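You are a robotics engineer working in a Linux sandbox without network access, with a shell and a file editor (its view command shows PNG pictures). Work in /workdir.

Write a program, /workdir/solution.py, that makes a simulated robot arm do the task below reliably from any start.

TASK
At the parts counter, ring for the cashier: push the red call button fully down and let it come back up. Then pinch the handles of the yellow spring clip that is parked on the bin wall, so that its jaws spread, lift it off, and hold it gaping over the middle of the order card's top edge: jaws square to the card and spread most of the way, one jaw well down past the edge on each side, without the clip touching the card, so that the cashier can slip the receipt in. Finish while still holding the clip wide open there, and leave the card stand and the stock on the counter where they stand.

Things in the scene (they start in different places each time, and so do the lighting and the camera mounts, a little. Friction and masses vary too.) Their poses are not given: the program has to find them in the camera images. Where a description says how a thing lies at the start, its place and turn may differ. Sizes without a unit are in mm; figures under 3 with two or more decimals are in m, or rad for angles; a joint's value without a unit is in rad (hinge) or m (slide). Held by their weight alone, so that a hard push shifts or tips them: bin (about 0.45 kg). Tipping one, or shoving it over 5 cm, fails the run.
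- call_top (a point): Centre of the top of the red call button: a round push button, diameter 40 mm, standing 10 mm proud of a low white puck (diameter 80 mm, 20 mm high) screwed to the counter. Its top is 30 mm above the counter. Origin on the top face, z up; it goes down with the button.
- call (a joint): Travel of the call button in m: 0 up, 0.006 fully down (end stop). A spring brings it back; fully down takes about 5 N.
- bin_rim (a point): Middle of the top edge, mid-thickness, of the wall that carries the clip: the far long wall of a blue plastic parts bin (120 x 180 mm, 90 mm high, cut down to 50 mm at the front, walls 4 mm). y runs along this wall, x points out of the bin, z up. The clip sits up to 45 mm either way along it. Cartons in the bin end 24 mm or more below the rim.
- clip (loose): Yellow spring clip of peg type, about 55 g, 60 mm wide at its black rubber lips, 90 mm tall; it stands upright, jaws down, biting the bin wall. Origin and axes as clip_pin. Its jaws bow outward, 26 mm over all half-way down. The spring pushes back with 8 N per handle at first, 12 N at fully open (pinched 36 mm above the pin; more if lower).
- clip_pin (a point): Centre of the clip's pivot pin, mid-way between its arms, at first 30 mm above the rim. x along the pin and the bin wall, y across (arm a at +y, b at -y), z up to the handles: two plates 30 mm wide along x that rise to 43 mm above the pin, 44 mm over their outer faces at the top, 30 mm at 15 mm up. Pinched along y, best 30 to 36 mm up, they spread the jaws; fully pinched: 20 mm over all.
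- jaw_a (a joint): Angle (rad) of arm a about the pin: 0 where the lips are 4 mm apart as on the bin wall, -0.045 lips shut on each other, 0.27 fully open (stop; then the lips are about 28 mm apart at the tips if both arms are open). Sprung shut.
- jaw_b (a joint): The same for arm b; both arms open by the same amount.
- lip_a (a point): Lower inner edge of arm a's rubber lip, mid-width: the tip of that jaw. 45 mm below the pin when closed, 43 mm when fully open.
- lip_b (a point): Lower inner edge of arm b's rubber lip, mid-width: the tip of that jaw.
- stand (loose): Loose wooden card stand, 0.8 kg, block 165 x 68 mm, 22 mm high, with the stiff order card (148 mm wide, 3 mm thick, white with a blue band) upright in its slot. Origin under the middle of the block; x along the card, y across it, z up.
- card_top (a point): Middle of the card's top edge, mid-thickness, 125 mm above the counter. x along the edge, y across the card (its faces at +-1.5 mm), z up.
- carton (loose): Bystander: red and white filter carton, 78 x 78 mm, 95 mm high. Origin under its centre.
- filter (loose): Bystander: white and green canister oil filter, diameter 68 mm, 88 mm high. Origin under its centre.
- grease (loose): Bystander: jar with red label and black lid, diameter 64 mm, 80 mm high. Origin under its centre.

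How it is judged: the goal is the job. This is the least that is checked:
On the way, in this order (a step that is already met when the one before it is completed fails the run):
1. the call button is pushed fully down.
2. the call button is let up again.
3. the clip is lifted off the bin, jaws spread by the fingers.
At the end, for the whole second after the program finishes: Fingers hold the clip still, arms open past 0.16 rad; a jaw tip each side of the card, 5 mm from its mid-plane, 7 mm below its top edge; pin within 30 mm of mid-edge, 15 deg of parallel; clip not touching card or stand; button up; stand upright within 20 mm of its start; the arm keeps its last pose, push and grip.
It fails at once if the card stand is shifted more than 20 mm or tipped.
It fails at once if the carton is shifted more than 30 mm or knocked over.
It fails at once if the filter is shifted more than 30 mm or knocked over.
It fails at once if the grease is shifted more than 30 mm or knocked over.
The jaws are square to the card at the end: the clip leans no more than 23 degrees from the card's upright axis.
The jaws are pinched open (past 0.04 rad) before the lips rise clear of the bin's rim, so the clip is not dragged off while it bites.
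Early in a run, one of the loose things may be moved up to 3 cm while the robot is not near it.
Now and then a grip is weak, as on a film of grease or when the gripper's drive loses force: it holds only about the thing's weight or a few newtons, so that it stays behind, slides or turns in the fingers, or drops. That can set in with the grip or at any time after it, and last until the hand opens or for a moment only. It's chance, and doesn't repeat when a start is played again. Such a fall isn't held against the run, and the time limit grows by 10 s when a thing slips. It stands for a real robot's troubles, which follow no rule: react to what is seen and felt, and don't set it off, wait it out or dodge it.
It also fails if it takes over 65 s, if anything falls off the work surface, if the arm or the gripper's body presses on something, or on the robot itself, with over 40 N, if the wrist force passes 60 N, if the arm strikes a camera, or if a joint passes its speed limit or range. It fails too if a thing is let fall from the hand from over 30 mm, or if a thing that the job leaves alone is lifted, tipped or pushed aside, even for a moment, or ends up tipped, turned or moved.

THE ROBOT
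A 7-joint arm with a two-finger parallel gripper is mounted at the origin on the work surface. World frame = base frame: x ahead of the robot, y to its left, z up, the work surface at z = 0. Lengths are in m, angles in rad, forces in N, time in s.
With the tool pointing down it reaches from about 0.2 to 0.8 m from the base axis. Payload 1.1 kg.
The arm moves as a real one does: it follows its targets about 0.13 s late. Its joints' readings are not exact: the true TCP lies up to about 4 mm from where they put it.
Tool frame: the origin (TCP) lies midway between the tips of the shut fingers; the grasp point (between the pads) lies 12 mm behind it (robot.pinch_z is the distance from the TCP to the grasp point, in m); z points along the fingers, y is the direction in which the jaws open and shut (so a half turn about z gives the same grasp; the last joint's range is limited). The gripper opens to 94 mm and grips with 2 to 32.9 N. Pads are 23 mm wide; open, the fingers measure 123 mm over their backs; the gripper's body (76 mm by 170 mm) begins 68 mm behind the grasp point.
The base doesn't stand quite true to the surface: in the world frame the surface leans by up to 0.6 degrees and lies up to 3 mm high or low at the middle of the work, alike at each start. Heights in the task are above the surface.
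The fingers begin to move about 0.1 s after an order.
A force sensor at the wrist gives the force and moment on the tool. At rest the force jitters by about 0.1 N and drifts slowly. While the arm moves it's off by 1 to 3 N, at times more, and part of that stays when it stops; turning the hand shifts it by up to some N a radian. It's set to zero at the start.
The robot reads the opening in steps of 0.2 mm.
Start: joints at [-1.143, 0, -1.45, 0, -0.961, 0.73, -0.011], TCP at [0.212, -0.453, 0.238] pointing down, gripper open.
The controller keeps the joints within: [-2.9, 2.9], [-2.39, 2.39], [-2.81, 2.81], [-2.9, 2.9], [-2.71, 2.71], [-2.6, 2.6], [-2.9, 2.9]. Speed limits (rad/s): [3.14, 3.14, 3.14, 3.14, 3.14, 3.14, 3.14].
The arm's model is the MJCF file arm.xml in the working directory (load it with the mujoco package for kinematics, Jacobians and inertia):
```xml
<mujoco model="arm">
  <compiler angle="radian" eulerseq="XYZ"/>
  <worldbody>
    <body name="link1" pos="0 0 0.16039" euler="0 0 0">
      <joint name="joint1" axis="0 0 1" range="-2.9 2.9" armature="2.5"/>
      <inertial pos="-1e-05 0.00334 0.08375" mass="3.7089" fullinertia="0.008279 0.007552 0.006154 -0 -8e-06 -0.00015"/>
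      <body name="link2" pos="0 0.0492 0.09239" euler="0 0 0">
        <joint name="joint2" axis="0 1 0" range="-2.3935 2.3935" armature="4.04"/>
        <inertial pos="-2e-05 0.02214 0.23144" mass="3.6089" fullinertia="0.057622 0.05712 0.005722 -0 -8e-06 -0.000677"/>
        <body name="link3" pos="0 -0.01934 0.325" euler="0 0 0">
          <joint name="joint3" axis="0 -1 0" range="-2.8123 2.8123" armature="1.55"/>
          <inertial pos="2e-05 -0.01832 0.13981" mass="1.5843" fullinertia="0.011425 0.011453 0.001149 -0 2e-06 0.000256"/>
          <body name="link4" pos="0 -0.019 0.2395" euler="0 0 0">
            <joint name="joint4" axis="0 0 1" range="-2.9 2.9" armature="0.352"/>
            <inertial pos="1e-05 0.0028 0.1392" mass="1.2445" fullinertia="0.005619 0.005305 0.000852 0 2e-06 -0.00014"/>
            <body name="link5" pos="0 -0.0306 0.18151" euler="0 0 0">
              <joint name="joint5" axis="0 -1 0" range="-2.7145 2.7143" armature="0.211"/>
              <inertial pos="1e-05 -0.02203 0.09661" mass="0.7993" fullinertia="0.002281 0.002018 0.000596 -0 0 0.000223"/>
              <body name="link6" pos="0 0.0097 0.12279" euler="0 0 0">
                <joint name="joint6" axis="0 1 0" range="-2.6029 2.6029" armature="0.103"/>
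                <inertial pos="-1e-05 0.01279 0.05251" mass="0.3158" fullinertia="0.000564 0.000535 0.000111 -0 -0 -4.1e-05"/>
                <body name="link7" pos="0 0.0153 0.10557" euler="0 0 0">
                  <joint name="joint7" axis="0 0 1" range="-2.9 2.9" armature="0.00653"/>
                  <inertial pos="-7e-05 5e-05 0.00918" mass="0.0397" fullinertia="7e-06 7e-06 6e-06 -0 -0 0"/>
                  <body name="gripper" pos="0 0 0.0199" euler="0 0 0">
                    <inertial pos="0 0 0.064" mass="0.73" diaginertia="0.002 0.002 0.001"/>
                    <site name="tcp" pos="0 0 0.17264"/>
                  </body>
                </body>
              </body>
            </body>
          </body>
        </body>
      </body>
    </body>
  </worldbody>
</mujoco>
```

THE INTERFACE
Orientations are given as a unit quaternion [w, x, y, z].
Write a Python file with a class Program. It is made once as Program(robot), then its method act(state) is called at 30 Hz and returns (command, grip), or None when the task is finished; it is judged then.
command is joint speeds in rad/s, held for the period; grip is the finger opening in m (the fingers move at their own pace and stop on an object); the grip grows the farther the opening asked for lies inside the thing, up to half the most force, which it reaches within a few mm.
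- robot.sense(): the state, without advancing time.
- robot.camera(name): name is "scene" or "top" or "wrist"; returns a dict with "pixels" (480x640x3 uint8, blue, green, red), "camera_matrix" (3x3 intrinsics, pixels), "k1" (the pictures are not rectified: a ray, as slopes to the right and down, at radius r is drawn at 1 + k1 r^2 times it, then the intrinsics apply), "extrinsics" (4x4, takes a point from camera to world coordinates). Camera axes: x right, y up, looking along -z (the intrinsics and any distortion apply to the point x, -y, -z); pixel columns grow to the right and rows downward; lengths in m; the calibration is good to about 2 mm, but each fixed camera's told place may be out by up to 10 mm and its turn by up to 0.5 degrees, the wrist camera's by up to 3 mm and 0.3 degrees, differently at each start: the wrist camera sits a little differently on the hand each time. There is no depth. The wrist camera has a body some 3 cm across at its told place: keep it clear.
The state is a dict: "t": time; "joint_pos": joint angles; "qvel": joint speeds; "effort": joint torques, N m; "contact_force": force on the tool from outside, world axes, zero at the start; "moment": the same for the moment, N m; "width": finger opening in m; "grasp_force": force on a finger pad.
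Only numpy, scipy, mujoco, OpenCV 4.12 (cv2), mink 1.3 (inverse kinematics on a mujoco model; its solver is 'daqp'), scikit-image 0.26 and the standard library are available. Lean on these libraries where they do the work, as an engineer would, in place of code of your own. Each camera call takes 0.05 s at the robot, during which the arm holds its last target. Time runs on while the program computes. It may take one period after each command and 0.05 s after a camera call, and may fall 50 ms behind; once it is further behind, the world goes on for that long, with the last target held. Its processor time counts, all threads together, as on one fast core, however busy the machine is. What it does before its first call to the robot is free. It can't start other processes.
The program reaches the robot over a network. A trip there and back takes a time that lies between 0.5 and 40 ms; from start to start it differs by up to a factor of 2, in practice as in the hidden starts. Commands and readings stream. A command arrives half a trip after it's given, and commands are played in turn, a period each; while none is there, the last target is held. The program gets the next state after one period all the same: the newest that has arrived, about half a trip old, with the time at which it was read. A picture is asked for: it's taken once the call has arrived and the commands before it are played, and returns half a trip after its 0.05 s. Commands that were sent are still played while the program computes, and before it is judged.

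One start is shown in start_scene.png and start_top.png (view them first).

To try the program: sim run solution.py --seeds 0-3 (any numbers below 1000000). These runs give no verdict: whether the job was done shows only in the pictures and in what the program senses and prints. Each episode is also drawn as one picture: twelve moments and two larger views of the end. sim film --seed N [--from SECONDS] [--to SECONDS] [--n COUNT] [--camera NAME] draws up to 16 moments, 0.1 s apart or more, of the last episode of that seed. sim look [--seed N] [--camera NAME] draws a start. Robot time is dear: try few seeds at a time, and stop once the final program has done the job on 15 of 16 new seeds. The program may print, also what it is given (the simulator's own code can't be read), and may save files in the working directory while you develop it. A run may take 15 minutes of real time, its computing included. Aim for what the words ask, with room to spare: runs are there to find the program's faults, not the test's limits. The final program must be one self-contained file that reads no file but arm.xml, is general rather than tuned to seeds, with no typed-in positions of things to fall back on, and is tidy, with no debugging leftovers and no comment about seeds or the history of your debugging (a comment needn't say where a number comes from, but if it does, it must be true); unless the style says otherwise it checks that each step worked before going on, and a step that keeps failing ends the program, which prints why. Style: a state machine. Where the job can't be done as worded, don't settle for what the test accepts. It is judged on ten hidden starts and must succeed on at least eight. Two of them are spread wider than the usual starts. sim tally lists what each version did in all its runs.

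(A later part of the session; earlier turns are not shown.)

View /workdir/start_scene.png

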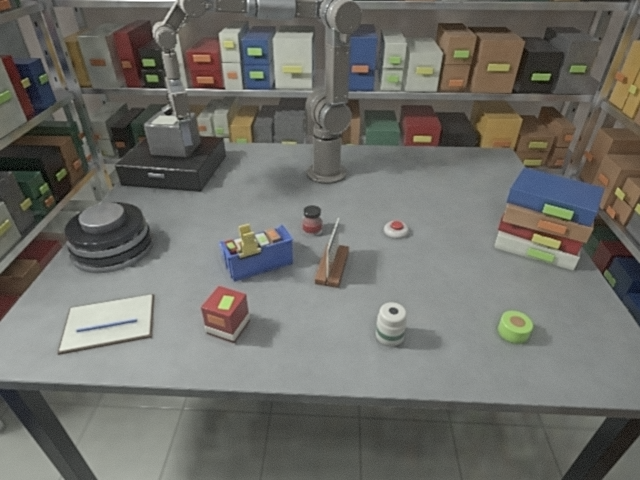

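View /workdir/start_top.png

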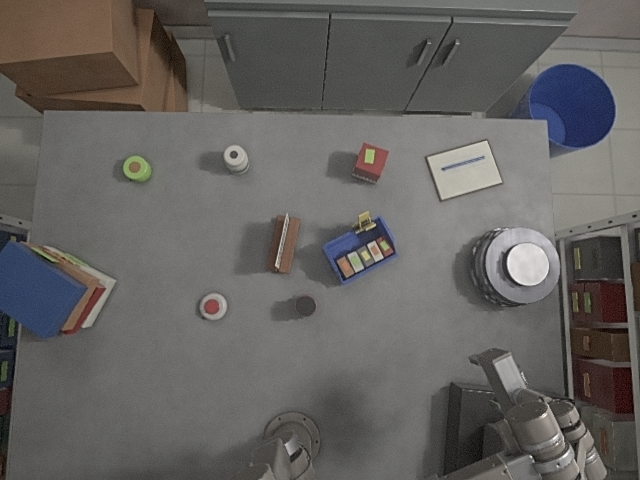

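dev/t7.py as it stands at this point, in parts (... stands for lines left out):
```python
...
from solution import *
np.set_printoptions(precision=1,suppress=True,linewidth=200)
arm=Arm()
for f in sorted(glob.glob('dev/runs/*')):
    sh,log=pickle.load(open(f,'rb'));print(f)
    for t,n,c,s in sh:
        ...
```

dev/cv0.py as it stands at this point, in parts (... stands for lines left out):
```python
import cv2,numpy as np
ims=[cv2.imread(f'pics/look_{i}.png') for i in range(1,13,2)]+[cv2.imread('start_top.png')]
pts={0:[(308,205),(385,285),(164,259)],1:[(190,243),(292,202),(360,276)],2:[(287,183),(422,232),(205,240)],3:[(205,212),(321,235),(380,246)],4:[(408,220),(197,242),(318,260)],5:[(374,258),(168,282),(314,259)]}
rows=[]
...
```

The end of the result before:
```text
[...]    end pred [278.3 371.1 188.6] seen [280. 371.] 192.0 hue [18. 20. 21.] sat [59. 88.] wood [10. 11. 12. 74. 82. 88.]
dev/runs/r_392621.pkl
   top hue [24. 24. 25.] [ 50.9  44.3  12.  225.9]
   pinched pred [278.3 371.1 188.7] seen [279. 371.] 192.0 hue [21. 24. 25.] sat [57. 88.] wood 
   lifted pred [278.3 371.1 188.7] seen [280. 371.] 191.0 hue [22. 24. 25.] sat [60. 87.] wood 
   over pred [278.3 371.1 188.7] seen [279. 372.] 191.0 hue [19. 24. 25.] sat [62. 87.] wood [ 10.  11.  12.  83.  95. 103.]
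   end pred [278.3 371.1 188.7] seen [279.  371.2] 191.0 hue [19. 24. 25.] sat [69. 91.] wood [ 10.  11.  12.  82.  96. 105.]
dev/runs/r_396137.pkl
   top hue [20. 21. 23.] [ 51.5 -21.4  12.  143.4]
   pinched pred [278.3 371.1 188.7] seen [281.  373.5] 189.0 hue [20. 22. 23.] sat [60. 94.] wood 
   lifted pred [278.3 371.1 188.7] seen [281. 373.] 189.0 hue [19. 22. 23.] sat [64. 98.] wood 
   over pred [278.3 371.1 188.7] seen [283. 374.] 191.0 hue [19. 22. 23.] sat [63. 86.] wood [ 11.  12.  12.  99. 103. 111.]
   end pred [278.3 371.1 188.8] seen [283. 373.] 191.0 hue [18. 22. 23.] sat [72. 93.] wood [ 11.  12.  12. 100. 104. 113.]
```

```bash
cd /workdir; cp solution.py dev/v1.py; python - <<'E'
s=open('solution.py').read()
def sub(a,b):
    global s
    assert s.count(a)==1,a
    s=s.replace(a,b)
def span(a,b,new):
    global s
    i=s.index(a); j=s.index(b,i) if b else len(s)
    s=s[:i]+new+s[j:]
sub('''target per control period and returns the next state.
''','''target per control period and returns the next state, or raises a Fault that
names the state to go on in.
''')
span('# The things, in m and rad.','COLOURS =','''# The things, in m and rad.
BUTTON_TOP = 0.030
BUTTON_TRAVEL = 0.006
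BIN_SIZE = (0.180, 0.120)
BLOCK_SIZE = (0.165, 0.068, 0.022)
CARD_TOP = 0.125
CARD_WIDTH = 0.148
PIN_PARKED = 0.120          # pin height on the bin wall
PIN_STANDING = 0.046        # ... standing on its lips on the counter
PIN_LYING = 0.016           # ... lying on one arm on the counter
ROLL_LYING = 1.39
JAW_SHUT, JAW_OPEN = -0.045, 0.26
LIP_BELOW_PIN = 0.043
PINCH_ABOVE_PIN = 0.032
PIN_SINK = 0.004            # the handle tips swing up as they are pinched, so the pin sinks in the hand
LIP_DEPTH = 0.022           # how far the lips end below the card's top edge

# The hand, in m, rad, s and N.
OPEN = 0.094
AROUND_CLIP = 0.064
PINCHED_WIDTH = (0.017, 0.024)
FIRM_GRIP = 11.0
PRESS_FORCE = 9.0
BUMP_FORCE = 4.0
TOUCH_FORCE = 2.0
TRAVEL_HEIGHT = 0.25
CARRY_HEIGHT = 0.22
STAND_UP_TILT = 0.7
SWING_SPEEDS = np.array([0.7, 0.5, 0.5, 1.0, 1.0, 1.0, 1.2])    # mean joint speeds
TOP_SPEED = 2.5
WRIST_LIMIT = 2.75

''')
sub('((3, 50, 25), (16, 255, 255))','((3, 50, 25), (15, 255, 255))')
sub('((18, 45, 45), (33, 255, 255))','((16, 45, 45), (34, 255, 255))')
sub('def pose(position, rotvec','def pose(position=(0.0, 0.0, 0.0), rotvec')
sub('''def apply(frame''','''def placed(x):
    """Pose for the parameters (x, y, z, yaw) or (x, y, z, yaw, roll, pitch)."""
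    frame = pose(x[:3], x[3] * UP)
    return frame if len(x) == 4 else frame @ pose(rotvec=(x[4], 0, 0)) @ pose(rotvec=(0, x[5], 0))


def apply(frame''')
sub('''    return pose(position, yaw * UP) @ np.diag([1.0, -1.0, -1.0, 1.0])''','''    return pose(position, yaw * UP) @ FLIP''')
sub('''UP = np.array([0.0, 0.0, 1.0])
''','''UP = np.array([0.0, 0.0, 1.0])
FLIP = np.diag([1.0, -1.0, -1.0, 1.0])      # a half turn about x
''')
sub('float) @ np.diag([1.0, -1.0, -1.0, 1.0])','float) @ FLIP')
sub('''def ease(seconds):''','''def room(points, centre, yaw, half_length, half_breadth):
    """Least level distance from the points to a rectangle."""
    x, y = ((points - centre) @ heading(yaw + turn) for turn in (0, np.pi / 2))
    return np.hypot(np.maximum(abs(x) - half_length, 0), np.maximum(abs(y) - half_breadth, 0)).min(initial=1.0)


def free_spot(things, near, half_radial, half_tangential):
    """The place on the counter nearest a point where a rectangle fits with room to spare."""
    def merit(spot):
        spare = room(things, spot, bearing(spot), half_radial, half_tangential)
        return min(spare, 0.045) - 0.03 * np.linalg.norm((spot - near)[:2])

    return max((radius * heading(yaw) for radius in np.arange(0.33, 0.62, 0.04)
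                for yaw in np.arange(-1.0, 1.25, 0.1)), key=merit)


def ease(seconds):''')
sub('apply(pose((0, 0, 0), (jaw_angle, 0, 0)), arm)','apply(pose(rotvec=(jaw_angle, 0, 0)), arm)')
sub('''BLOCK = np.array(''','''def edge_grasp(tilt, side):
    """Tool pose in the pin's frame that holds the upper jaws by their side edges.

    The hand leans by tilt from the clip's z axis toward arm a; side (+1 or -1) picks the finger order.
    """
    return pose((0, -0.003, -0.008), (-tilt, 0, 0)) @ hand_down((0, 0, 0), side * np.pi / 2)


BLOCK = np.array(''')
sub('PALM_SLOPE = 0.03       # below this ray slope the hand fills the wrist picture','PALM_SLOPE = -0.03      # from this ray slope down the hand may fill the wrist picture')
sub('''        sample = shot["pixels"][::8, ::8].reshape(-1, 3).astype(float)
        grey = np.median(sample[np.ptp(sample, axis=1) < 0.2 * sample.max(axis=1)], axis=0)''','''        colours = shot["pixels"][::8, ::8].reshape(-1, 3).astype(float)
        grey = np.median(colours[np.ptp(colours, axis=1) < 0.2 * colours.max(axis=1)], axis=0)''')
sub('''def blobs(''','''def despeckled(mask, size):
    return cv2.morphologyEx(mask, cv2.MORPH_OPEN, np.ones((size, size), np.uint8))


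def pixels_of(mask, step=1):
    return step * np.argwhere(mask[::step, ::step])[:, ::-1]


def blobs(''')
sub('''cv2.morphologyEx(view.mask("wood"), cv2.MORPH_OPEN, np.ones((2, 2), np.uint8))''','despeckled(view.mask("wood"), 2)')
sub('on_level(patch, PIN_HEIGHT)','on_level(patch, PIN_PARKED)')
span('class Sighting:','# ---------------------------------------------------------------- kinematics','''def find_things(view):
    """Points on the counter where the overhead view shows an edge or a colour."""
    busy = (cv2.Canny(view.hsv[..., 2], 60, 110) > 0) | (view.hsv[..., 1] > 55)
    points = view.on_level(pixels_of(grown(busy.astype(np.uint8), 3), step=4), 0.04)
    return points[np.hypot(points[:, 0], points[:, 1]) < 0.9]


def find_stray_clip(view, first_view, parked):
    """Rough place of the largest yellow patch that is new or lies where the clip was parked."""
    other_yellow = grown(first_view.mask("yellow"), 7)
    cv2.circle(other_yellow, first_view.project(parked).astype(int).tolist(), 16, 0, -1)
    patches = blobs(view.mask("yellow") & (1 - other_yellow), least=50, join=3)
    places = (view.on_level(patch, 0.07).mean(axis=0) for patch in sorted(patches, key=len, reverse=True))
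    return next((place for place in places if in_reach(place)), None)


class Sighting:
    """A thing's mask in one view, with the signed distance to its outline in pixels."""

    def __init__(self, view, mask, hidden=0):
        self.view, self.mask = view, mask
        self.clear = view.clear & (1 - hidden)
        distance = cv2.distanceTransform(1 - mask, cv2.DIST_L2, 3) - cv2.distanceTransform(mask, cv2.DIST_L2, 3)
        self.distance = distance - 0.5 * np.sign(distance)

    def centre(self, z):
        """Where the mask's middle lies if it is at height z."""
        return self.view.on_level(pixels_of(self.mask, step=2).mean(axis=0), z)[0]

    def on_outline(self, boxes, points):
        """Which of the points lie on the boxes' outline, in a clear part of the picture."""
        interior = cv2.erode(self.view.silhouette(boxes), np.ones((3, 3), np.uint8))
        pixels = self.view.project(points)
        return (sample(interior, pixels) == 0) & (sample(self.clear, pixels) > 0)

    def overlap(self, boxes):
        model, seen = self.view.silhouette(boxes) & self.clear, self.mask & self.clear
        return np.count_nonzero(model & seen) / max(np.count_nonzero(model | seen), 1)


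def fit_outline(boxes, sightings, guess, spread):
    """Pose parameters at which the boxes fill the sightings, and the worst overlap.

    Each parameter is drawn toward its guess, the more so the smaller its spread.
    """
    u = np.linspace(0.03, 0.97, 12 if len(boxes) > 1 else 40)[:, None]
    points = (boxes[:, BOX_EDGES[:, 0], None] * (1 - u) + boxes[:, BOX_EDGES[:, 1], None] * u).reshape(-1, 3)
    guess, spread = np.array(guess, float), np.array(spread)

    def residuals(x, outlines, tolerance):
        frame = placed(x)
        gaps = np.concatenate([sample(s.distance, s.view.project(apply(frame, outline)), order=1)
                               for s, outline in zip(sightings, outlines)])
        damped = tolerance * np.sign(gaps) * np.sqrt(np.log1p((gaps / tolerance) ** 2))
        return np.concatenate([damped * 5 / np.sqrt(max(len(gaps), 1)), (x - guess) / spread])

    x = guess
    for tolerance in (10.0, 4.0, 2.0, 1.0):
        frame = placed(x)
        outlines = [points[s.on_outline(apply(frame, boxes), apply(frame, points))] for s in sightings]
        x = least_squares(residuals, x, args=(outlines, tolerance), x_scale=spread, max_nfev=10, ftol=1e-3).x
    return x, min(s.overlap(apply(placed(x), boxes)) for s in sightings)


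def best_fit(fits):
    return max(fits, key=lambda fit: fit[1])


def fit_block(sightings, stand, height_spread):
    """Refine the stand's (x, y, z, yaw); it may have been moved since it was last seen."""
    last = sightings[-1]
    centre, _, _, yaw = footprint(last.view.on_level(pixels_of(last.mask, step=3), stand[2] + BLOCK_SIZE[2]))
    yaw = stand[3] + wrap(yaw - stand[3], np.pi / 2)
    across = heading(yaw + np.pi / 2)
    middle = stand[:3] + across * (across @ (centre - stand[:3]))
    return best_fit(fit_outline(BLOCK, sightings, [*(middle + shift * heading(yaw)), yaw],
                                [0.05, 0.05, height_spread, 0.3]) for shift in (-0.015, 0.015))


def fit_upright_clip(sightings, centre, yaws, height_spread, lean_spread):
    """Fit a clip that stands, or bites a wall, with its pin near a point."""
    boxes = clip_boxes(JAW_SHUT if centre[2] < 0.07 else 0.0)
    pitches = (-0.3, 0.0, 0.3) if lean_spread > 0.1 else (0.0,)
    return best_fit(fit_outline(boxes, sightings, [*centre, yaw, 0.0, pitch],
                                [0.03, 0.03, height_spread, 0.3, lean_spread, lean_spread])
                    for yaw in yaws for pitch in pitches)


def fit_lying_clip(sightings):
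    centre = np.mean([sighting.centre(PIN_LYING) for sighting in sightings], axis=0)
    return best_fit(fit_outline(clip_boxes(JAW_SHUT), sightings, [*centre, yaw, ROLL_LYING, 0.0],
                                [0.03, 0.03, 0.004, 0.6, 0.02, 0.02]) for yaw in np.arange(8) * np.pi / 4)


def sight_clip(view, pin):
    """The sighting of the largest yellow patch near a point, or None."""
    patches = [patch for patch in blobs(view.mask("yellow"), least=500, join=7)
               if np.linalg.norm(view.on_level(patch.mean(axis=0), pin[2])[0] - pin) < 0.08]
    if not patches:
        return None
    mask = np.zeros_like(view.clear)
    mask[tuple(max(patches, key=len).T[::-1])] = 1
    mask = cv2.morphologyEx(mask, cv2.MORPH_CLOSE, np.ones((5, 5), np.uint8))
    cv2.drawContours(mask, cv2.findContours(mask, cv2.RETR_EXTERNAL, cv2.CHAIN_APPROX_SIMPLE)[0], -1, 1, -1)
    return Sighting(view, mask)


def sight_block(view, stand):
    """The sighting of the stand's block, the card's gap filled and a held clip left out, or None."""
    halves = []
    for patch in blobs(despeckled(view.mask("wood"), 5), least=400):
        points = apply(np.linalg.inv(placed(stand)), view.on_level(patch[::7], stand[2] + BLOCK_SIZE[2]))
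        if np.all(abs(points.mean(axis=0)[:2]) < (0.1, 0.075)) and np.ptp(points[:, 0]) > 0.05:
            halves.append(patch)
    if not halves:
        return None
    mask = np.zeros_like(view.clear)
    cv2.fillConvexPoly(mask, cv2.convexHull(np.concatenate(sorted(halves, key=len)[-2:])), 1)
    return Sighting(view, mask, hidden=grown(despeckled(view.mask("yellow"), 5), 15))


def jaw_marks(view, pin_frame):
    """How far the open jaws' near ends lie from where a pin pose puts them, or None if unseen.

    The three marks, in pixels, are their middle column, their breadth and their top row.
    """
    def marks(pixels, trim):
        top = np.percentile(pixels[:, 1], trim)
        left, right = np.percentile(pixels[pixels[:, 1] < top + 25, 0], [trim, 100 - trim])
        return np.array([(left + right) / 2, right - left, top])

    lower_jaws = clip_boxes(JAW_OPEN)[[3, 7]].reshape(-1, 3)
    middle, breadth, top = expected = marks(view.project(apply(pin_frame, lower_jaws)), trim=0)
    window = cv2.rectangle(np.zeros_like(view.clear), (int(middle - 0.7 * breadth), int(top - 50)),
                           (int(middle + 0.7 * breadth), int(top + 70)), 1, -1)
    patches = blobs(despeckled(view.mask("yellow"), 3) & window, least=80)
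    return marks(np.concatenate(patches), trim=2) - expected if patches else None


def hand_room(points, position, yaw):
    """Level distance from points to the body and the camera of a hand that points down."""
    camera = position - 0.07 * heading(yaw)
    return min(room(points, position, yaw, 0.038, 0.085), room(points, camera, yaw, 0.02, 0.02))


def card_edge(stand):
    return stand[:3] + np.outer(np.linspace(-0.5, 0.5, 15), CARD_WIDTH * heading(stand[3]))


def roomiest_yaw(button, things, stand, pin):
    """Hand yaw at the button that keeps clear of other things, above all the card and the clip."""
    tall = np.concatenate([card_edge(stand), apply(placed(pin), clip_boxes(0.0).reshape(-1, 3))])
    others = things[np.linalg.norm((things - button)[:, :2], axis=1) > 0.06]
    neutral = bearing(button) + np.pi

    def merit(yaw):
        return (3 * min(hand_room(tall, button, yaw), 0.06) + min(hand_room(others, button, yaw), 0.06)
                - 0.002 * abs(yaw - neutral))

    return max(neutral + np.linspace(-1.75, 1.75, 15), key=merit)


''')
span('class State(Enum):',None,'''class State(Enum):
    SURVEY = auto()
    AIM_BUTTON = auto()
    RING = auto()
    MEASURE_STAND = auto()
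    MEASURE_CLIP = auto()
    PINCH = auto()
    LIFT = auto()
    CARRY = auto()
    LOWER = auto()
    VERIFY = auto()
    DONE = auto()
    # After a slip:
    CHECK_GRIP = auto()
    SET_DOWN = auto()
    FIND_CLIP = auto()
    PICK_UP = auto()
    STAND_UP = auto()


class Fault(Exception):
    """A step did not work. The machine goes on in the given state, or ends if there is none."""

    def __init__(self, reason, resume=None):
        super().__init__(reason)
        self.resume = resume


class Program:
    MAX_FAULTS = 3          # per state

    def __init__(self, robot):
        self.robot = robot
        self.arm = Arm()
        self.machine = self.run()
        self.sensed = self.target = self.command = None
        self.grip = OPEN
        self.lookout = None             # a tool position that leaves the overhead view free
        self.first_view = self.things = None
        self.button = self.button_yaw = None
        self.rung = False
        self.stand = None               # (x, y, z, yaw)
        self.pin = None                 # (x, y, z, yaw) or with (roll, pitch) added
        self.parked = self.bin_centre = None
        self.disturbed = False          # the clip may no longer sit as it was parked
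        self.clip_in_hand = self.pinch_marks = None
        self.astride_below = 0.0        # tool height under which the jaws have a wall or the card between them
        self.edge_side = None

    def act(self, state):
        self.sensed = state
        if self.target is None:
            self.target = np.array(state["joint_pos"], float)
        target = next(self.machine, None)
        if target is None:
            return None
        command = (target - self.target) / DT
        self.command = command / max(1.0, np.abs(command).max() / TOP_SPEED)
        self.target = self.target + self.command * DT
        return self.command, self.grip

    def run(self):
        state, faults = State.SURVEY, Counter()
        while state is not State.DONE:
            try:
                state = yield from getattr(self, state.name.lower())()
            except Fault as fault:
                faults[state] += 1
                print(f"{self.sensed['t']:.1f} s, {state.name}: {fault}")
                yield from self.brake()
                if fault.resume is None or faults[state] >= self.MAX_FAULTS:
                    print(f"Giving up in {state.name} after {faults[state]} failed tries: {fault}")
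                    return
                state = fault.resume
        print(f"{self.sensed['t']:.1f} s: holding the clip open over the card.")

    # ------------------------------------------------------------ sensing

    def tool(self):
        return self.arm.tool(self.sensed["joint_pos"])

    def force(self):
        return np.array(self.sensed["contact_force"], float)

    def look(self, camera):
        return View(self.robot.camera(camera), on_wrist=camera == "wrist")

    def pinched(self):
        return PINCHED_WIDTH[0] < self.sensed["width"] < PINCHED_WIDTH[1] and self.sensed["grasp_force"] > FIRM_GRIP

    def held_as_pinched(self, view):
        """Whether the grip is firm and the jaws still appear where they did after the pinch."""
        marks = jaw_marks(view, self.tool() @ self.clip_in_hand)
        return self.pinched() and marks is not None and np.all(abs(marks - self.pinch_marks) < (5, 5, 6))

    def look_past_clip(self):
        view = self.look("wrist")
        if not self.held_as_pinched(view):
            raise Fault("the clip has moved in the fingers", State.CHECK_GRIP)
        return view

    # ------------------------------------------------------------ motion

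    def wait(self, seconds):
        for _ in range(round(seconds / DT)):
            yield self.target

    def brake(self):
        speeds = np.zeros(7) if self.command is None else self.command
        for share in ease(0.1 + 0.3 * np.abs(speeds).max()):
            yield self.target + (1 - share) * speeds * DT

    def settle(self):
        """Wait for the arm to catch up; returns the mean wrist force at rest."""
        yield from self.wait(0.23)
        forces = []
        for target in self.wait(0.13):
            yield target
            forces.append(self.force())
        return np.mean(forces, axis=0)

    def swing(self, goal):
        """Joint-space move for long ways above the things."""
        start, end = self.target, self.arm.solve(goal)
        for share in ease(max(0.6, np.max(np.abs(end - start) / SWING_SPEEDS))):
            yield start + share * (end - start)

    def line(self, goal, speed):
        """Straight move of the tool at a mean speed."""
        start = self.arm.tool(self.target)
        turns = Rotation.from_matrix([start[:3, :3], goal[:3, :3]])
        shift = goal[:3, 3] - start[:3, 3]
        shares = ease(max(0.4, np.linalg.norm(shift) / speed, (turns[0].inv() * turns[1]).magnitude() / 0.7))
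        for share, rotvec in zip(shares, Slerp([0, 1], turns)(shares).as_rotvec()):
            yield self.arm.follow(pose(start[:3, 3] + share * shift, rotvec), self.target)

    def rise(self, height, speed=0.15):
        goal = self.arm.tool(self.target)
        if goal[2, 3] < height - 0.002:
            goal[2, 3] = height
            yield from self.line(goal, speed)

    def descend(self, goal, speed, limit=BUMP_FORCE):
        """Straight move that stops when something pushes up on the hand; returns whether it arrived."""
        rest = yield from self.settle()
        pushed = 0
        for target in self.line(goal, speed):
            pushed = pushed + 1 if (self.force() - rest)[2] > limit else 0
            if pushed >= 2:
                return False
            yield target
        return True

    def touch_down(self, goal, above):
        """Lower a held clip until the counter is felt, from some way above where it should be."""
        yield from self.line(pose(above * UP) @ goal, 0.15)
        if not (yield from self.descend(pose(-0.005 * UP) @ goal, 0.014, TOUCH_FORCE)):
            yield from self.line(pose(0.0005 * UP) @ self.tool(), 0.02)
        yield from self.wait(0.15)

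    def holding(self, motion):
        """Play a motion while watching the pinch; returns the motion's result."""
        while True:
            if not self.pinched():
                raise Fault(f"the pinch gave way (opening {1000 * self.sensed['width']:.0f} mm, "
                            f"force {self.sensed['grasp_force']:.0f} N)", State.CHECK_GRIP)
            try:
                yield next(motion)
            except StopIteration as end:
                return end.value

    def move_fingers(self, width, speed):
        while self.grip != width:
            self.grip = float(np.clip(width, self.grip - speed * DT, self.grip + speed * DT))
            yield self.target

    def release(self):
        self.disturbed = True
        self.grip = max(self.grip, self.sensed["width"] - 0.006)
        yield from self.move_fingers(AROUND_CLIP, 0.05)
        yield from self.wait(0.2)

    def view_from(self, position, yaw, far):
        """Bring the hand to rest at a pose; returns the wrist camera's view."""
        goal = hand_down(position, yaw)
        yield from self.swing(goal) if far else self.line(goal, 0.12)
        yield from self.settle()
        return self.look("wrist")

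    def views_from_both_sides(self, point, yaw):
        views = []
        for side in (-1, 1):
            eye = at_height(point, TRAVEL_HEIGHT) + 0.025 * heading(yaw) + side * 0.05 * heading(yaw + np.pi / 2)
            views.append((yield from self.view_from(eye, yaw, far=not views)))
        return views

    def view_from_above(self):
        """Take the arm out of the way; returns the overhead camera's view."""
        if self.lookout is None:
            self.lookout = at_height(self.tool()[:3, 3], TRAVEL_HEIGHT)
        else:
            yield from self.rise(TRAVEL_HEIGHT)
            self.grip = OPEN
            yield from self.swing(hand_down(self.lookout, bearing(self.lookout) + np.pi))
            yield from self.wait(0.15)
        return self.look("top")

    def over_card(self, clearance):
        """Tool pose that puts the lips a given height above the middle of the card's top edge."""
        pin = placed(self.stand + [0, 0, CARD_TOP + LIP_BELOW_PIN + clearance, 0])
        return pin @ np.linalg.inv(self.clip_in_hand)

    def update_stand(self, view):
        """Measure the stand again past the held clip; returns how far it is from where it was."""
        sighting = sight_block(view, self.stand)
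        stand, overlap = fit_block([sighting], self.stand, 0.0001) if sighting else (None, 0.0)
        self.note("stand again", stand, overlap)
        if overlap < 0.8:
            raise Fault("the stand is not seen under the clip", State.CARRY)
        moved, self.stand = np.linalg.norm((stand - self.stand)[:2]), stand
        return moved

    # ------------------------------------------------------------ states of the job

    def survey(self):
        """Find everything roughly from above."""
        view = yield from self.view_from_above()
        button, stand, (pin, bin_centre) = find_button(view), find_stand(view), find_parked_clip(view)
        missing = [name for name, thing in (("button", button), ("stand", stand), ("clip", pin)) if thing is None]
        if missing:
            raise Fault(f"the overhead camera shows no {' or '.join(missing)}", State.SURVEY)
        self.button, self.stand, self.pin, self.bin_centre = button, stand, pin, bin_centre
        self.first_view, self.things, self.parked = view, find_things(view), pin[:3].copy()
        self.button_yaw = roomiest_yaw(button, self.things, stand, pin)
        return State.MEASURE_STAND if self.rung else State.AIM_BUTTON

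    def aim_button(self):
        self.grip = 0.0
        yaw = self.button_yaw
        view = yield from self.view_from(at_height(self.button, TRAVEL_HEIGHT) + 0.02 * heading(yaw), yaw, far=True)
        button = find_button(view)
        if button is None or np.linalg.norm(button - self.button) > 0.06:
            raise Fault("the wrist camera does not see the button", State.SURVEY)
        self.button = button
        return State.RING

    def ring(self):
        """Push the button to its end stop with the shut fingers, then let it up."""
        yaw, height = self.button_yaw, 0.012
        yield from self.line(hand_down(at_height(self.button, 0.2), yaw), 0.12)
        free = yield from self.descend(hand_down(self.button + height * UP, yaw), 0.1, 2 * BUMP_FORCE)
        rest = yield from self.settle()
        push, touched_at = 0.0, self.tool()[2, 3]
        while free and push < PRESS_FORCE and height > -BUTTON_TRAVEL - 0.014:
            height -= (0.012 if push < 1.5 else 0.005) * DT
            yield self.arm.follow(hand_down(self.button + height * UP, yaw), self.target)
            push = (self.force() - rest)[2]
            if push < 1.0:
                touched_at = self.tool()[2, 3]
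        push = ((yield from self.settle()) - rest)[2]
        travel = touched_at - self.tool()[2, 3]
        yield from self.rise(BUTTON_TOP + 0.02, 0.05)
        left = ((yield from self.settle()) - rest)[2]
        yield from self.rise(TRAVEL_HEIGHT, 0.2)
        self.note("button", push, travel * 1000, left)
        if push < 0.8 * PRESS_FORCE or travel < 0.5 * BUTTON_TRAVEL or left > BUMP_FORCE:
            raise Fault(f"the button went down {1000 * travel:.1f} mm at {push:.1f} N "
                        f"and left {left:.1f} N on the hand", State.AIM_BUTTON)
        self.rung = True
        return State.MEASURE_STAND

    def measure_stand(self):
        self.grip = OPEN
        self.stand[3] = hand_yaw(self.stand, self.stand[3])
        views = yield from self.views_from_both_sides(self.stand, self.stand[3])
        sightings = [sight_block(view, self.stand) for view in views]
        stand, overlap = fit_block(sightings, self.stand, 0.004) if all(sightings) else (None, 0.0)
        self.note("stand", stand, overlap)
        if overlap < 0.8:
            raise Fault("the wrist camera does not see the stand", State.SURVEY)
        self.stand = stand
        return State.MEASURE_CLIP

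    def measure_clip(self):
        """Fit the upright clip in two views: from the bin's side, then along its handles."""
        yield from self.rise(CARRY_HEIGHT)
        self.grip = OPEN
        search = State.FIND_CLIP if self.disturbed else State.SURVEY
        centre, yaw = self.pin[:3], hand_yaw(self.pin, self.pin[3])
        aside = heading(yaw + np.pi / 2)
        aside *= np.copysign(0.06, aside @ (self.bin_centre - centre))
        view = yield from self.view_from(at_height(centre, TRAVEL_HEIGHT) + 0.045 * heading(yaw) + aside, yaw, far=True)
        first = sight_clip(view, centre)
        if first is None:
            raise Fault("the wrist camera does not see the clip", search)
        pin, _ = fit_upright_clip([first], first.centre(centre[2]), yaw + np.array([-0.25, 0, 0.25]), 0.005, 0.01)
        centre, yaw = at_height(pin, centre[2]), pin[3]
        view = yield from self.view_from(at_height(centre, CARRY_HEIGHT) + 0.045 * heading(yaw), yaw, far=False)
        second = sight_clip(view, centre)
        spreads = (0.02, 0.2) if self.disturbed else (0.004, 0.01)
        pin, overlap = fit_upright_clip([first, second], centre, [yaw], *spreads) if second else (None, 0.0)
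        self.note("clip", pin, overlap)
        if overlap < 0.75 or np.hypot(*pin[4:]) > 0.6:
            raise Fault("the clip's outline does not fit", search)
        self.pin = pin
        return State.PINCH

    def pinch(self):
        """Lower the open fingers around the handles and squeeze them until the jaws are wide."""
        self.grip = AROUND_CLIP
        grasp = placed(self.pin) @ pose((PINCH_ABOVE_PIN - self.robot.pinch_z) * UP) @ FLIP
        yield from self.line(grasp @ pose(-0.04 * UP), 0.1)
        if not (yield from self.descend(grasp, 0.05)):
            self.disturbed = True
            raise Fault("the fingers bumped into something", State.MEASURE_CLIP)
        yield from self.move_fingers(0.046, 0.06)
        pin_in_hand = np.linalg.inv(self.tool()) @ placed(self.pin)
        self.clip_in_hand = pose(PIN_SINK * UP) @ pin_in_hand

        # The hand rises as it squeezes, so that the clip is not pushed down on what it sits on.
        for share in np.linspace(0.0, 1.0, 25):
            self.grip = 0.046 - 0.034 * share
            yield self.arm.follow(grasp @ pose(-1.25 * PIN_SINK * share * UP), self.target)
        self.grip = 0.0
        yield from self.settle()
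        view = self.look("wrist")
        marks = jaw_marks(view, self.tool() @ self.clip_in_hand)
        self.note("pinch", self.sensed["width"] * 1000, marks)
        if not self.pinched() or marks is None or np.any(abs(marks) > (14, 7, 12)):
            yield from self.release()
            raise Fault("the pinch did not hold the jaws spread", State.MEASURE_CLIP)

        # The fingers have centred the clip: take its sideways place in the hand from the picture.
        lips = apply(self.tool() @ self.clip_in_hand, -LIP_BELOW_PIN * UP)
        seen = view.on_level(view.project(lips) + (marks[0], 0), lips[2])[0]
        self.clip_in_hand[1, 3] += (seen - lips) @ self.tool()[:3, 1]
        self.pinch_marks = marks * (0, 1, 1)
        self.astride_below = self.tool()[2, 3] + 0.01
        return State.LIFT

    def lift(self):
        """Raise the jaws gently clear of the rim, then to carrying height."""
        yield from self.holding(self.rise(self.tool()[2, 3] + 0.022, 0.03))
        self.astride_below = 0.0
        yield from self.holding(self.rise(CARRY_HEIGHT, 0.1))
        yield from self.holding(self.settle())
        self.look_past_clip()
        return State.CARRY

    def carry(self):
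        yield from self.holding(self.rise(CARRY_HEIGHT, 0.08))
        self.astride_below = 0.0
        yield from self.holding(self.swing(self.over_card(0.03)))
        yield from self.holding(self.settle())
        if self.update_stand(self.look_past_clip()) > 0.008:
            raise Fault("the stand has been moved", State.CARRY)
        return State.LOWER

    def lower(self):
        yield from self.holding(self.line(self.over_card(0.012), 0.05))
        self.astride_below = self.over_card(-0.006)[2, 3]
        if not (yield from self.holding(self.descend(self.over_card(-LIP_DEPTH), 0.035))):
            raise Fault("the clip bumped into the card", State.CARRY)
        return State.VERIFY

    def verify(self):
        """Look once more: the clip must be as pinched, centred on the card and deep enough."""
        yield from self.holding(self.settle())
        self.update_stand(self.look_past_clip())
        yield from self.holding(self.wait(2 * DT))
        clip = np.linalg.inv(placed(self.stand)) @ self.tool() @ self.clip_in_hand
        miss = apply(clip, -LIP_BELOW_PIN * UP) - (CARD_TOP - LIP_DEPTH) * UP
        self.note("miss", miss * 1000, np.degrees(bearing(clip[:3, 0])))
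        if np.any(abs(miss) > (0.008, 0.003, 0.005)) or abs(bearing(clip[:3, 0])) > 0.06:
            raise Fault(f"the lips are {np.round(1000 * miss, 1)} mm off their place", State.CARRY)
        return State.DONE

    # ------------------------------------------------------------ states after a slip

    def check_grip(self):
        """See and feel what has become of the clip."""
        yield from self.settle()
        if self.sensed["width"] < PINCHED_WIDTH[0]:
            self.disturbed = True
            return State.FIND_CLIP
        if self.held_as_pinched(self.look("wrist")):
            return State.CARRY
        if self.tool()[2, 3] > self.astride_below:
            return State.SET_DOWN
        clip = self.tool() @ self.clip_in_hand
        self.pin = np.array([*clip[:3, 3], bearing(clip[:3, 0])])
        yield from self.release()
        return State.MEASURE_CLIP

    def set_down(self):
        """Stand a badly held clip on a free part of the counter, to be pinched afresh."""
        yield from self.rise(CARRY_HEIGHT, 0.06)
        tool = self.tool()
        spot = free_spot(self.things, tool[:3, 3], 0.06, 0.06)
        self.pin = np.array([*at_height(spot, PIN_STANDING), hand_yaw(spot, bearing(tool[:3, 0]))])
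        goal = placed(self.pin) @ np.linalg.inv(self.clip_in_hand)
        yield from self.swing(pose((CARRY_HEIGHT - goal[2, 3]) * UP) @ goal)
        if self.sensed["width"] < PINCHED_WIDTH[0]:
            self.disturbed = True
            raise Fault("the clip has dropped", State.FIND_CLIP)
        yield from self.touch_down(goal, above=0.022)
        yield from self.release()
        return State.MEASURE_CLIP

    def find_clip(self):
        """Look for a lost clip from above, then see whether it stands or lies."""
        view = yield from self.view_from_above()
        place = find_stray_clip(view, self.first_view, self.parked)
        if place is None:
            raise Fault("the overhead camera shows no clip", State.FIND_CLIP)
        things = find_things(view)
        self.things = things[np.linalg.norm((things - place)[:, :2], axis=1) > 0.06]
        views = yield from self.views_from_both_sides(place, bearing(place) + np.pi)
        sightings = [sight_clip(view, place) for view in views]
        if not all(sightings):
            raise Fault("the wrist camera does not see the clip", State.FIND_CLIP)
        height = min(np.arange(0.0, 0.18, 0.005),
                     key=lambda z: np.linalg.norm(sightings[0].centre(z) - sightings[1].centre(z)))
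        if height < 0.036:
            (pin, overlap), resume = fit_lying_clip(sightings), State.PICK_UP
        else:
            pin, overlap = fit_upright_clip(sightings, sightings[0].centre(height), np.arange(4) * np.pi / 4, 0.02, 0.1)
            resume = State.MEASURE_CLIP
        self.note("found", height, pin, overlap)
        if overlap < (0.8 if resume is State.PICK_UP else 0.6):
            raise Fault("the clip neither stands nor lies flat on the counter", State.FIND_CLIP)
        self.pin = pin
        return resume

    def grip_edges(self):
        self.grip = 0.046
        yield from self.move_fingers(0.024, 0.05)
        yield from self.wait(0.25)
        self.note("edges", self.sensed["width"] * 1000, self.sensed["grasp_force"])
        if not 0.028 < self.sensed["width"] < 0.046 or self.sensed["grasp_force"] < FIRM_GRIP:
            yield from self.release()
            raise Fault("the fingers did not get the lying clip", State.FIND_CLIP)

    def pick_up(self):
        """Take the lying clip from above and lay it where the hand has room to tilt."""
        yaw = hand_yaw(self.pin, self.pin[3] + np.pi / 2)
        self.edge_side = np.sign(np.sin(yaw - self.pin[3]))
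        grasp = edge_grasp(ROLL_LYING, self.edge_side)
        goal = placed(self.pin) @ grasp
        if hand_room(card_edge(self.stand), goal[:3, 3], yaw) < 0.004:
            raise Fault("the clip lies too close to the card to be picked up")
        self.grip = AROUND_CLIP - 0.008
        yield from self.swing(pose(0.18 * UP) @ goal)
        yield from self.line(pose(0.11 * UP) @ goal, 0.15)
        if not (yield from self.descend(goal, 0.06)):
            raise Fault("the hand bumped into something beside the clip", State.FIND_CLIP)
        yield from self.wait(0.15)
        yield from self.grip_edges()
        yield from self.rise(0.17)
        spot = free_spot(self.things, self.pin[:3], 0.09, 0.18)
        yaw = self.pin[3] - bearing(self.pin) + bearing(spot)
        yaw = yaw + wrap(bearing(spot) - yaw, np.pi)
        self.pin = np.array([*at_height(spot, self.pin[2]), yaw, ROLL_LYING, 0.0])
        goal = placed(self.pin) @ grasp
        yield from self.swing(pose(0.16 * UP) @ goal)
        yield from self.touch_down(goal, above=0.01)
        self.pin[2] = (self.tool() @ np.linalg.inv(grasp))[2, 3]
        yield from self.release()
        return State.STAND_UP

    def stand_up(self):
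        """Take the lying clip with the hand tilted one way and set it on its lips tilted the other way."""
        grasp = edge_grasp(STAND_UP_TILT, self.edge_side)
        yield from self.line(placed(self.pin) @ grasp, 0.05)
        yield from self.wait(0.15)
        yield from self.grip_edges()
        yield from self.rise(self.tool()[2, 3] + 0.03, 0.07)
        self.pin = np.array([*at_height(self.pin, self.pin[2] - PIN_LYING + PIN_STANDING), self.pin[3]])
        yield from self.touch_down(placed(self.pin) @ grasp, above=0.012)
        yield from self.release()
        self.grip = OPEN
        yield from self.line(self.arm.tool(self.target) @ pose(-0.08 * UP), 0.12)
        return State.MEASURE_CLIP
''')
open('solution.py','w').write(s)
h=open('dev/hooks.py').read()
h=h.replace("getattr(s,'press_z',None)","")
h=h.replace("    def act(s,st):","""    def held_as_pinched(s,view):
        m=jaw_marks(view, s.tool() @ s.clip_in_hand); s.note('marks',None if m is None else m-s.pinch_marks)
        return _P.held_as_pinched(s,view)
    def act(s,st):""").replace("        if r is None:\n","        if r is None:\n            s.snap('end')\n")
open('dev/hooks.py','w').write(h)
E
cat > dev/t8.py <<'E'
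import sys,pickle,glob,time;sys.path.insert(0,'.')
from solution import *
np.set_printoptions(precision=4,suppress=True,linewidth=200)
arm=Arm()
# offline replays
for f in sorted(glob.glob('dev/runs/*')):
    sh,log=pickle.load(open(f,'rb'))
    top=View(sh[0][2],False);st=find_stand(top);pin,_=find_parked_clip(top);st[3]=hand_yaw(st,st[3])
    G=lambda tag:[View(c,True) for t,n,c,s in sh if t==tag and n=='wrist']
    t=time.time();s2,o=fit_block([sight_block(v,st) for v in G('MEASURE_STAND')],st,0.004);print(f,s2,o,time.time()-t)
    for d in ([0,0,0,0],[.03,0,0,0.1],[0,.03,0,0],[-.02,-.02,0,-.1]):
        x=s2+d;r=fit_block([sight_block(G('over')[0],x)],x,1e-4);print('    ',r[0]-s2,round(r[1],3))
    S=[sight_clip(v,pin[:3]) for v in G('MEASURE_CLIP')]
    for sp in((0.004,.01),(.02,.2)):
        t=time.time();print('  ',fit_upright_clip(S,S[0].centre(0.12),[pin[3]],*sp),time.time()-t)
sh,log=pickle.load(open('dev/topple.pkl','rb'))
tops=[View(c,False) for t,n,c,s in sh if n=='top'];pin,_=find_parked_clip(tops[0])
p=find_stray_clip(tops[1],tops[0],pin[:3]);print(p,find_stray_clip(tops[0],tops[0],pin[:3]))
S=[sight_clip(View(c,True),p) for t,n,c,s in sh if t=='lying' and n=='wrist']
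print(min(np.arange(0.0, 0.18, 0.005),key=lambda z: np.linalg.norm(S[0].centre(z) - S[1].centre(z))))
t=time.time();print(fit_lying_clip(S),time.time()-t)
# spots and coarse detection on the look pictures
ids=list(range(1,13,2))+list(range(14,38));tiles=[]
for i in ids:
    c=dict(sh[0][2]);c['pixels']=cv2.imread(f'pics/look_{i}.png');v=View(c,False)
    b,s,(k,_)=find_button(v),find_stand(v),find_parked_clip(v);th=find_things(v)
    if b is None or s is None or k is None: print('MISSING',i,b,s,k);continue
    t=time.time();a=free_spot(th,(s[:3]+k[:3])/2,.06,.06);t=time.time()-t;e=free_spot(th,(s[:3]+k[:3])/2,.09,.18)
    y=roomiest_yaw(b,th,s,k)
    print(i,len(th),round(t,3),round(room(th,a,bearing(a),.06,.06),3),round(room(th,e,bearing(e),.09,.18),3),round(hand_room(card_edge(s),b,y),3))
    im=c['pixels'].copy()
    for q in v.project(th).astype(int): cv2.circle(im,q.tolist(),0,(255,0,255),-1)
    for q in (b,s[:3],k[:3]): cv2.circle(im,v.project(q).astype(int).tolist(),4,(0,255,0),2)
    for q,yy,hx,hy in((a,bearing(a),.06,.06),(e,bearing(e),.09,.18),(b,y,.038,.085)):
        cv2.polylines(im,[v.project(apply(pose(q,yy*UP),np.array([[hx,hy,0],[hx,-hy,0],[-hx,-hy,0],[-hx,hy,0]]))).astype(np.int32)],True,(0,255,255))
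    tiles.append(im[130:450,60:560])
cv2.imwrite('m1.png',np.vstack([np.hstack(tiles[i*4:4+i*4]) for i in range(5)]))
# dips of joint-space swings
for a,b in (((.4,-.3),(.72,.2)),((.35,0),(.75,0)),((.45,.45),(.45,-.4))):
    q0,q1=arm.solve(hand_down([*a,.22],2.)),arm.solve(hand_down([*b,.22],4.));z=[arm.tool(q0+u*(q1-q0))[2,3] for u in np.linspace(0,1,21)];print(min(z),max(z))
E
python dev/t8.py
```

View /workdir/m1.png

```text
dev/runs/r_354596.pkl [0.5264 0.1284 0.0007 2.1747] 0.979251040221914 0.06377196311950684
     [ 0.0001 -0.0004 -0.     -0.0034] 0.994
     [ 0.0001 -0.0004 -0.     -0.0034] 0.994
     [ 0.0001 -0.0005 -0.     -0.0027] 0.994
     [ 0.0001 -0.0004 -0.     -0.0032] 0.994
   (array([ 0.4399, -0.2485,  0.12  ,  1.0323, -0.0021, -0.0009]), np.float64(0.9365646024989702)) 0.026228666305541992
   (array([ 0.4399, -0.2485,  0.1199,  1.0337, -0.0046, -0.0026]), np.float64(0.9380749691061376)) 0.08212041854858398
dev/runs/r_360536.pkl [ 0.5901 -0.0454 -0.0004  2.2467] 0.9734522962395314 0.04714035987854004
     [ 0.0004 -0.0016 -0.      0.006 ] 0.991
     [ 0.0004 -0.0015 -0.      0.0055] 0.991
     [ 0.0002 -0.0016 -0.      0.0086] 0.991
     [ 0.0002 -0.0016 -0.      0.0087] 0.99
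   (array([ 0.6369,  0.281 ,  0.121 ,  0.8596, -0.0023,  0.0034]), np.float64(0.9440691704944609)) 0.023532390594482422
   (array([ 0.6368,  0.2811,  0.1212,  0.8584, -0.0042,  0.0062]), np.float64(0.9446877864928186)) 0.0815880298614502
dev/runs/r_370787.pkl [0.5597 0.2989 0.0008 2.9051] 0.9738197424892704 0.04600787162780762
     [ 0.0018 -0.0009 -0.      0.0052] 0.99
     [ 0.0019 -0.0008  0.      0.0048] 0.99
     [ 0.0018 -0.0008  0.      0.0053] 0.991
     [ 0.0015 -0.001  -0.      0.007 ] 0.987
   (array([ 0.6015, -0.2996,  0.1207,  1.056 , -0.0013, -0.0007]), np.float64(0.92992992992993)) 0.024432897567749023
   (array([ 0.6015, -0.2997,  0.1206,  1.0591, -0.0021, -0.0038]), np.float64(0.9323700581978728)) 0.09282588958740234
dev/runs/r_373590.pkl [0.6352 0.1059 0.0025 2.6365] 0.9695723220826055 0.04764413833618164
     [ 0.0012 -0.0011 -0.      0.0059] 0.991
     [ 0.0011 -0.0012 -0.      0.0064] 0.991
     [ 0.0012 -0.0011 -0.      0.0053] 0.991
     [ 0.0012 -0.0011 -0.      0.0059] 0.992
   (array([ 0.4249, -0.3375,  0.1215,  1.5938, -0.0021,  0.0004]), np.float64(0.9246930422919509)) 0.025749683380126953
   (array([ 0.4248, -0.3376,  0.1224,  1.5892, -0.0038,  0.0048]), np.float64(0.925683952633728)) 0.09400629997253418
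dev/runs/r_392621.pkl [ 0.5769 -0.3882  0.0028  3.7776] 0.9766412458002239 0.04352307319641113
     [ 0.0015 -0.0003  0.      0.0039] 0.988
     [ 0.0012 -0.0005 -0.      0.0009] 0.988
     [ 0.001  -0.0006 -0.      0.0005] 0.989
     [ 0.0012 -0.0004 -0.      0.0004] 0.989
   (array([ 0.4978,  0.435 ,  0.1222,  2.2723, -0.0013,  0.0059]), np.float64(0.9342070072211821)) 0.02408456802368164
   (array([ 0.4977,  0.4349,  0.1229,  2.2728, -0.0034,  0.0099]), np.float64(0.9361304115446285)) 0.08258867263793945
dev/runs/r_396137.pkl [0.4507 0.3691 0.0019 5.1269] 0.9828894269572236 0.042528390884399414
     [0.001  0.0009 0.     0.0027] 0.992
     [0.0011 0.0009 0.     0.0037] 0.993
     [0.0012 0.001  0.     0.0034] 0.993
     [ 0.0006  0.0005  0.     -0.0098] 0.991
   (array([ 0.5092, -0.2086,  0.1233,  1.4395, -0.0036, -0.0009]), np.float64(0.9217144402379664)) 0.026450157165527344
   (array([ 0.5091, -0.2087,  0.1242,  1.4401, -0.0075, -0.0005]), np.float64(0.9232429515715634)) 0.07830929756164551
[0.4462 0.1966 0.07  ] [ 0.6699 -0.0126  0.07  ]
0.025
(array([ 0.4522,  0.1907,  0.0178,  4.8431,  1.3933, -0.0016]), np.float64(0.9217383212358087)) 0.32573819160461426
1 2139 0.011 0.06 0.07 0.499
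3 2087 0.01 0.046 0.051 0.206
5 2140 0.011 0.054 0.056 0.543
7 2153 0.011 0.054 0.072 0.082
9 2263 0.011 0.058 0.071 0.238
11 2033 0.01 0.057 0.045 0.274
14 2040 0.01 0.05 0.067 0.138
15 2020 0.01 0.072 0.044 0.302
16 2185 0.011 0.06 0.048 0.126
17 2005 0.01 0.052 0.049 0.312
18 2172 0.01 0.065 0.023 0.066
19 2070 0.01 0.048 0.065 0.379
20 2208 0.011 0.055 0.048 0.107
21 2229 0.016 0.05 0.048 0.622
22 2129 0.016 0.051 0.067 0.175
23 2276 0.011 0.064 0.05 0.355
24 2027 0.01 0.052 0.072 0.306
25 2184 0.011 0.075 0.068 0.24
26 2132 0.011 0.052 0.046 0.473
27 2010 0.011 0.045 0.049 0.132
28 2027 0.011 0.052 0.062 0.091
29 2231 0.011 0.054 0.032 0.188
30 2251 0.011 0.053 0.045 0.237
31 2103 0.011 0.066 0.028 0.183
32 2217 0.011 0.054 0.066 0.076
33 2246 0.011 0.048 0.056 0.476
34 2202 0.011 0.058 0.046 0.339
35 2227 0.011 0.05 0.05 0.511
36 2012 0.01 0.047 0.08 0.109
37 2234 0.012 0.044 0.074 0.248
0.2199437108955309 0.2458972056900376
0.21994006909420397 0.2852904352603912
0.21999279829387589 0.22044846029559373
```

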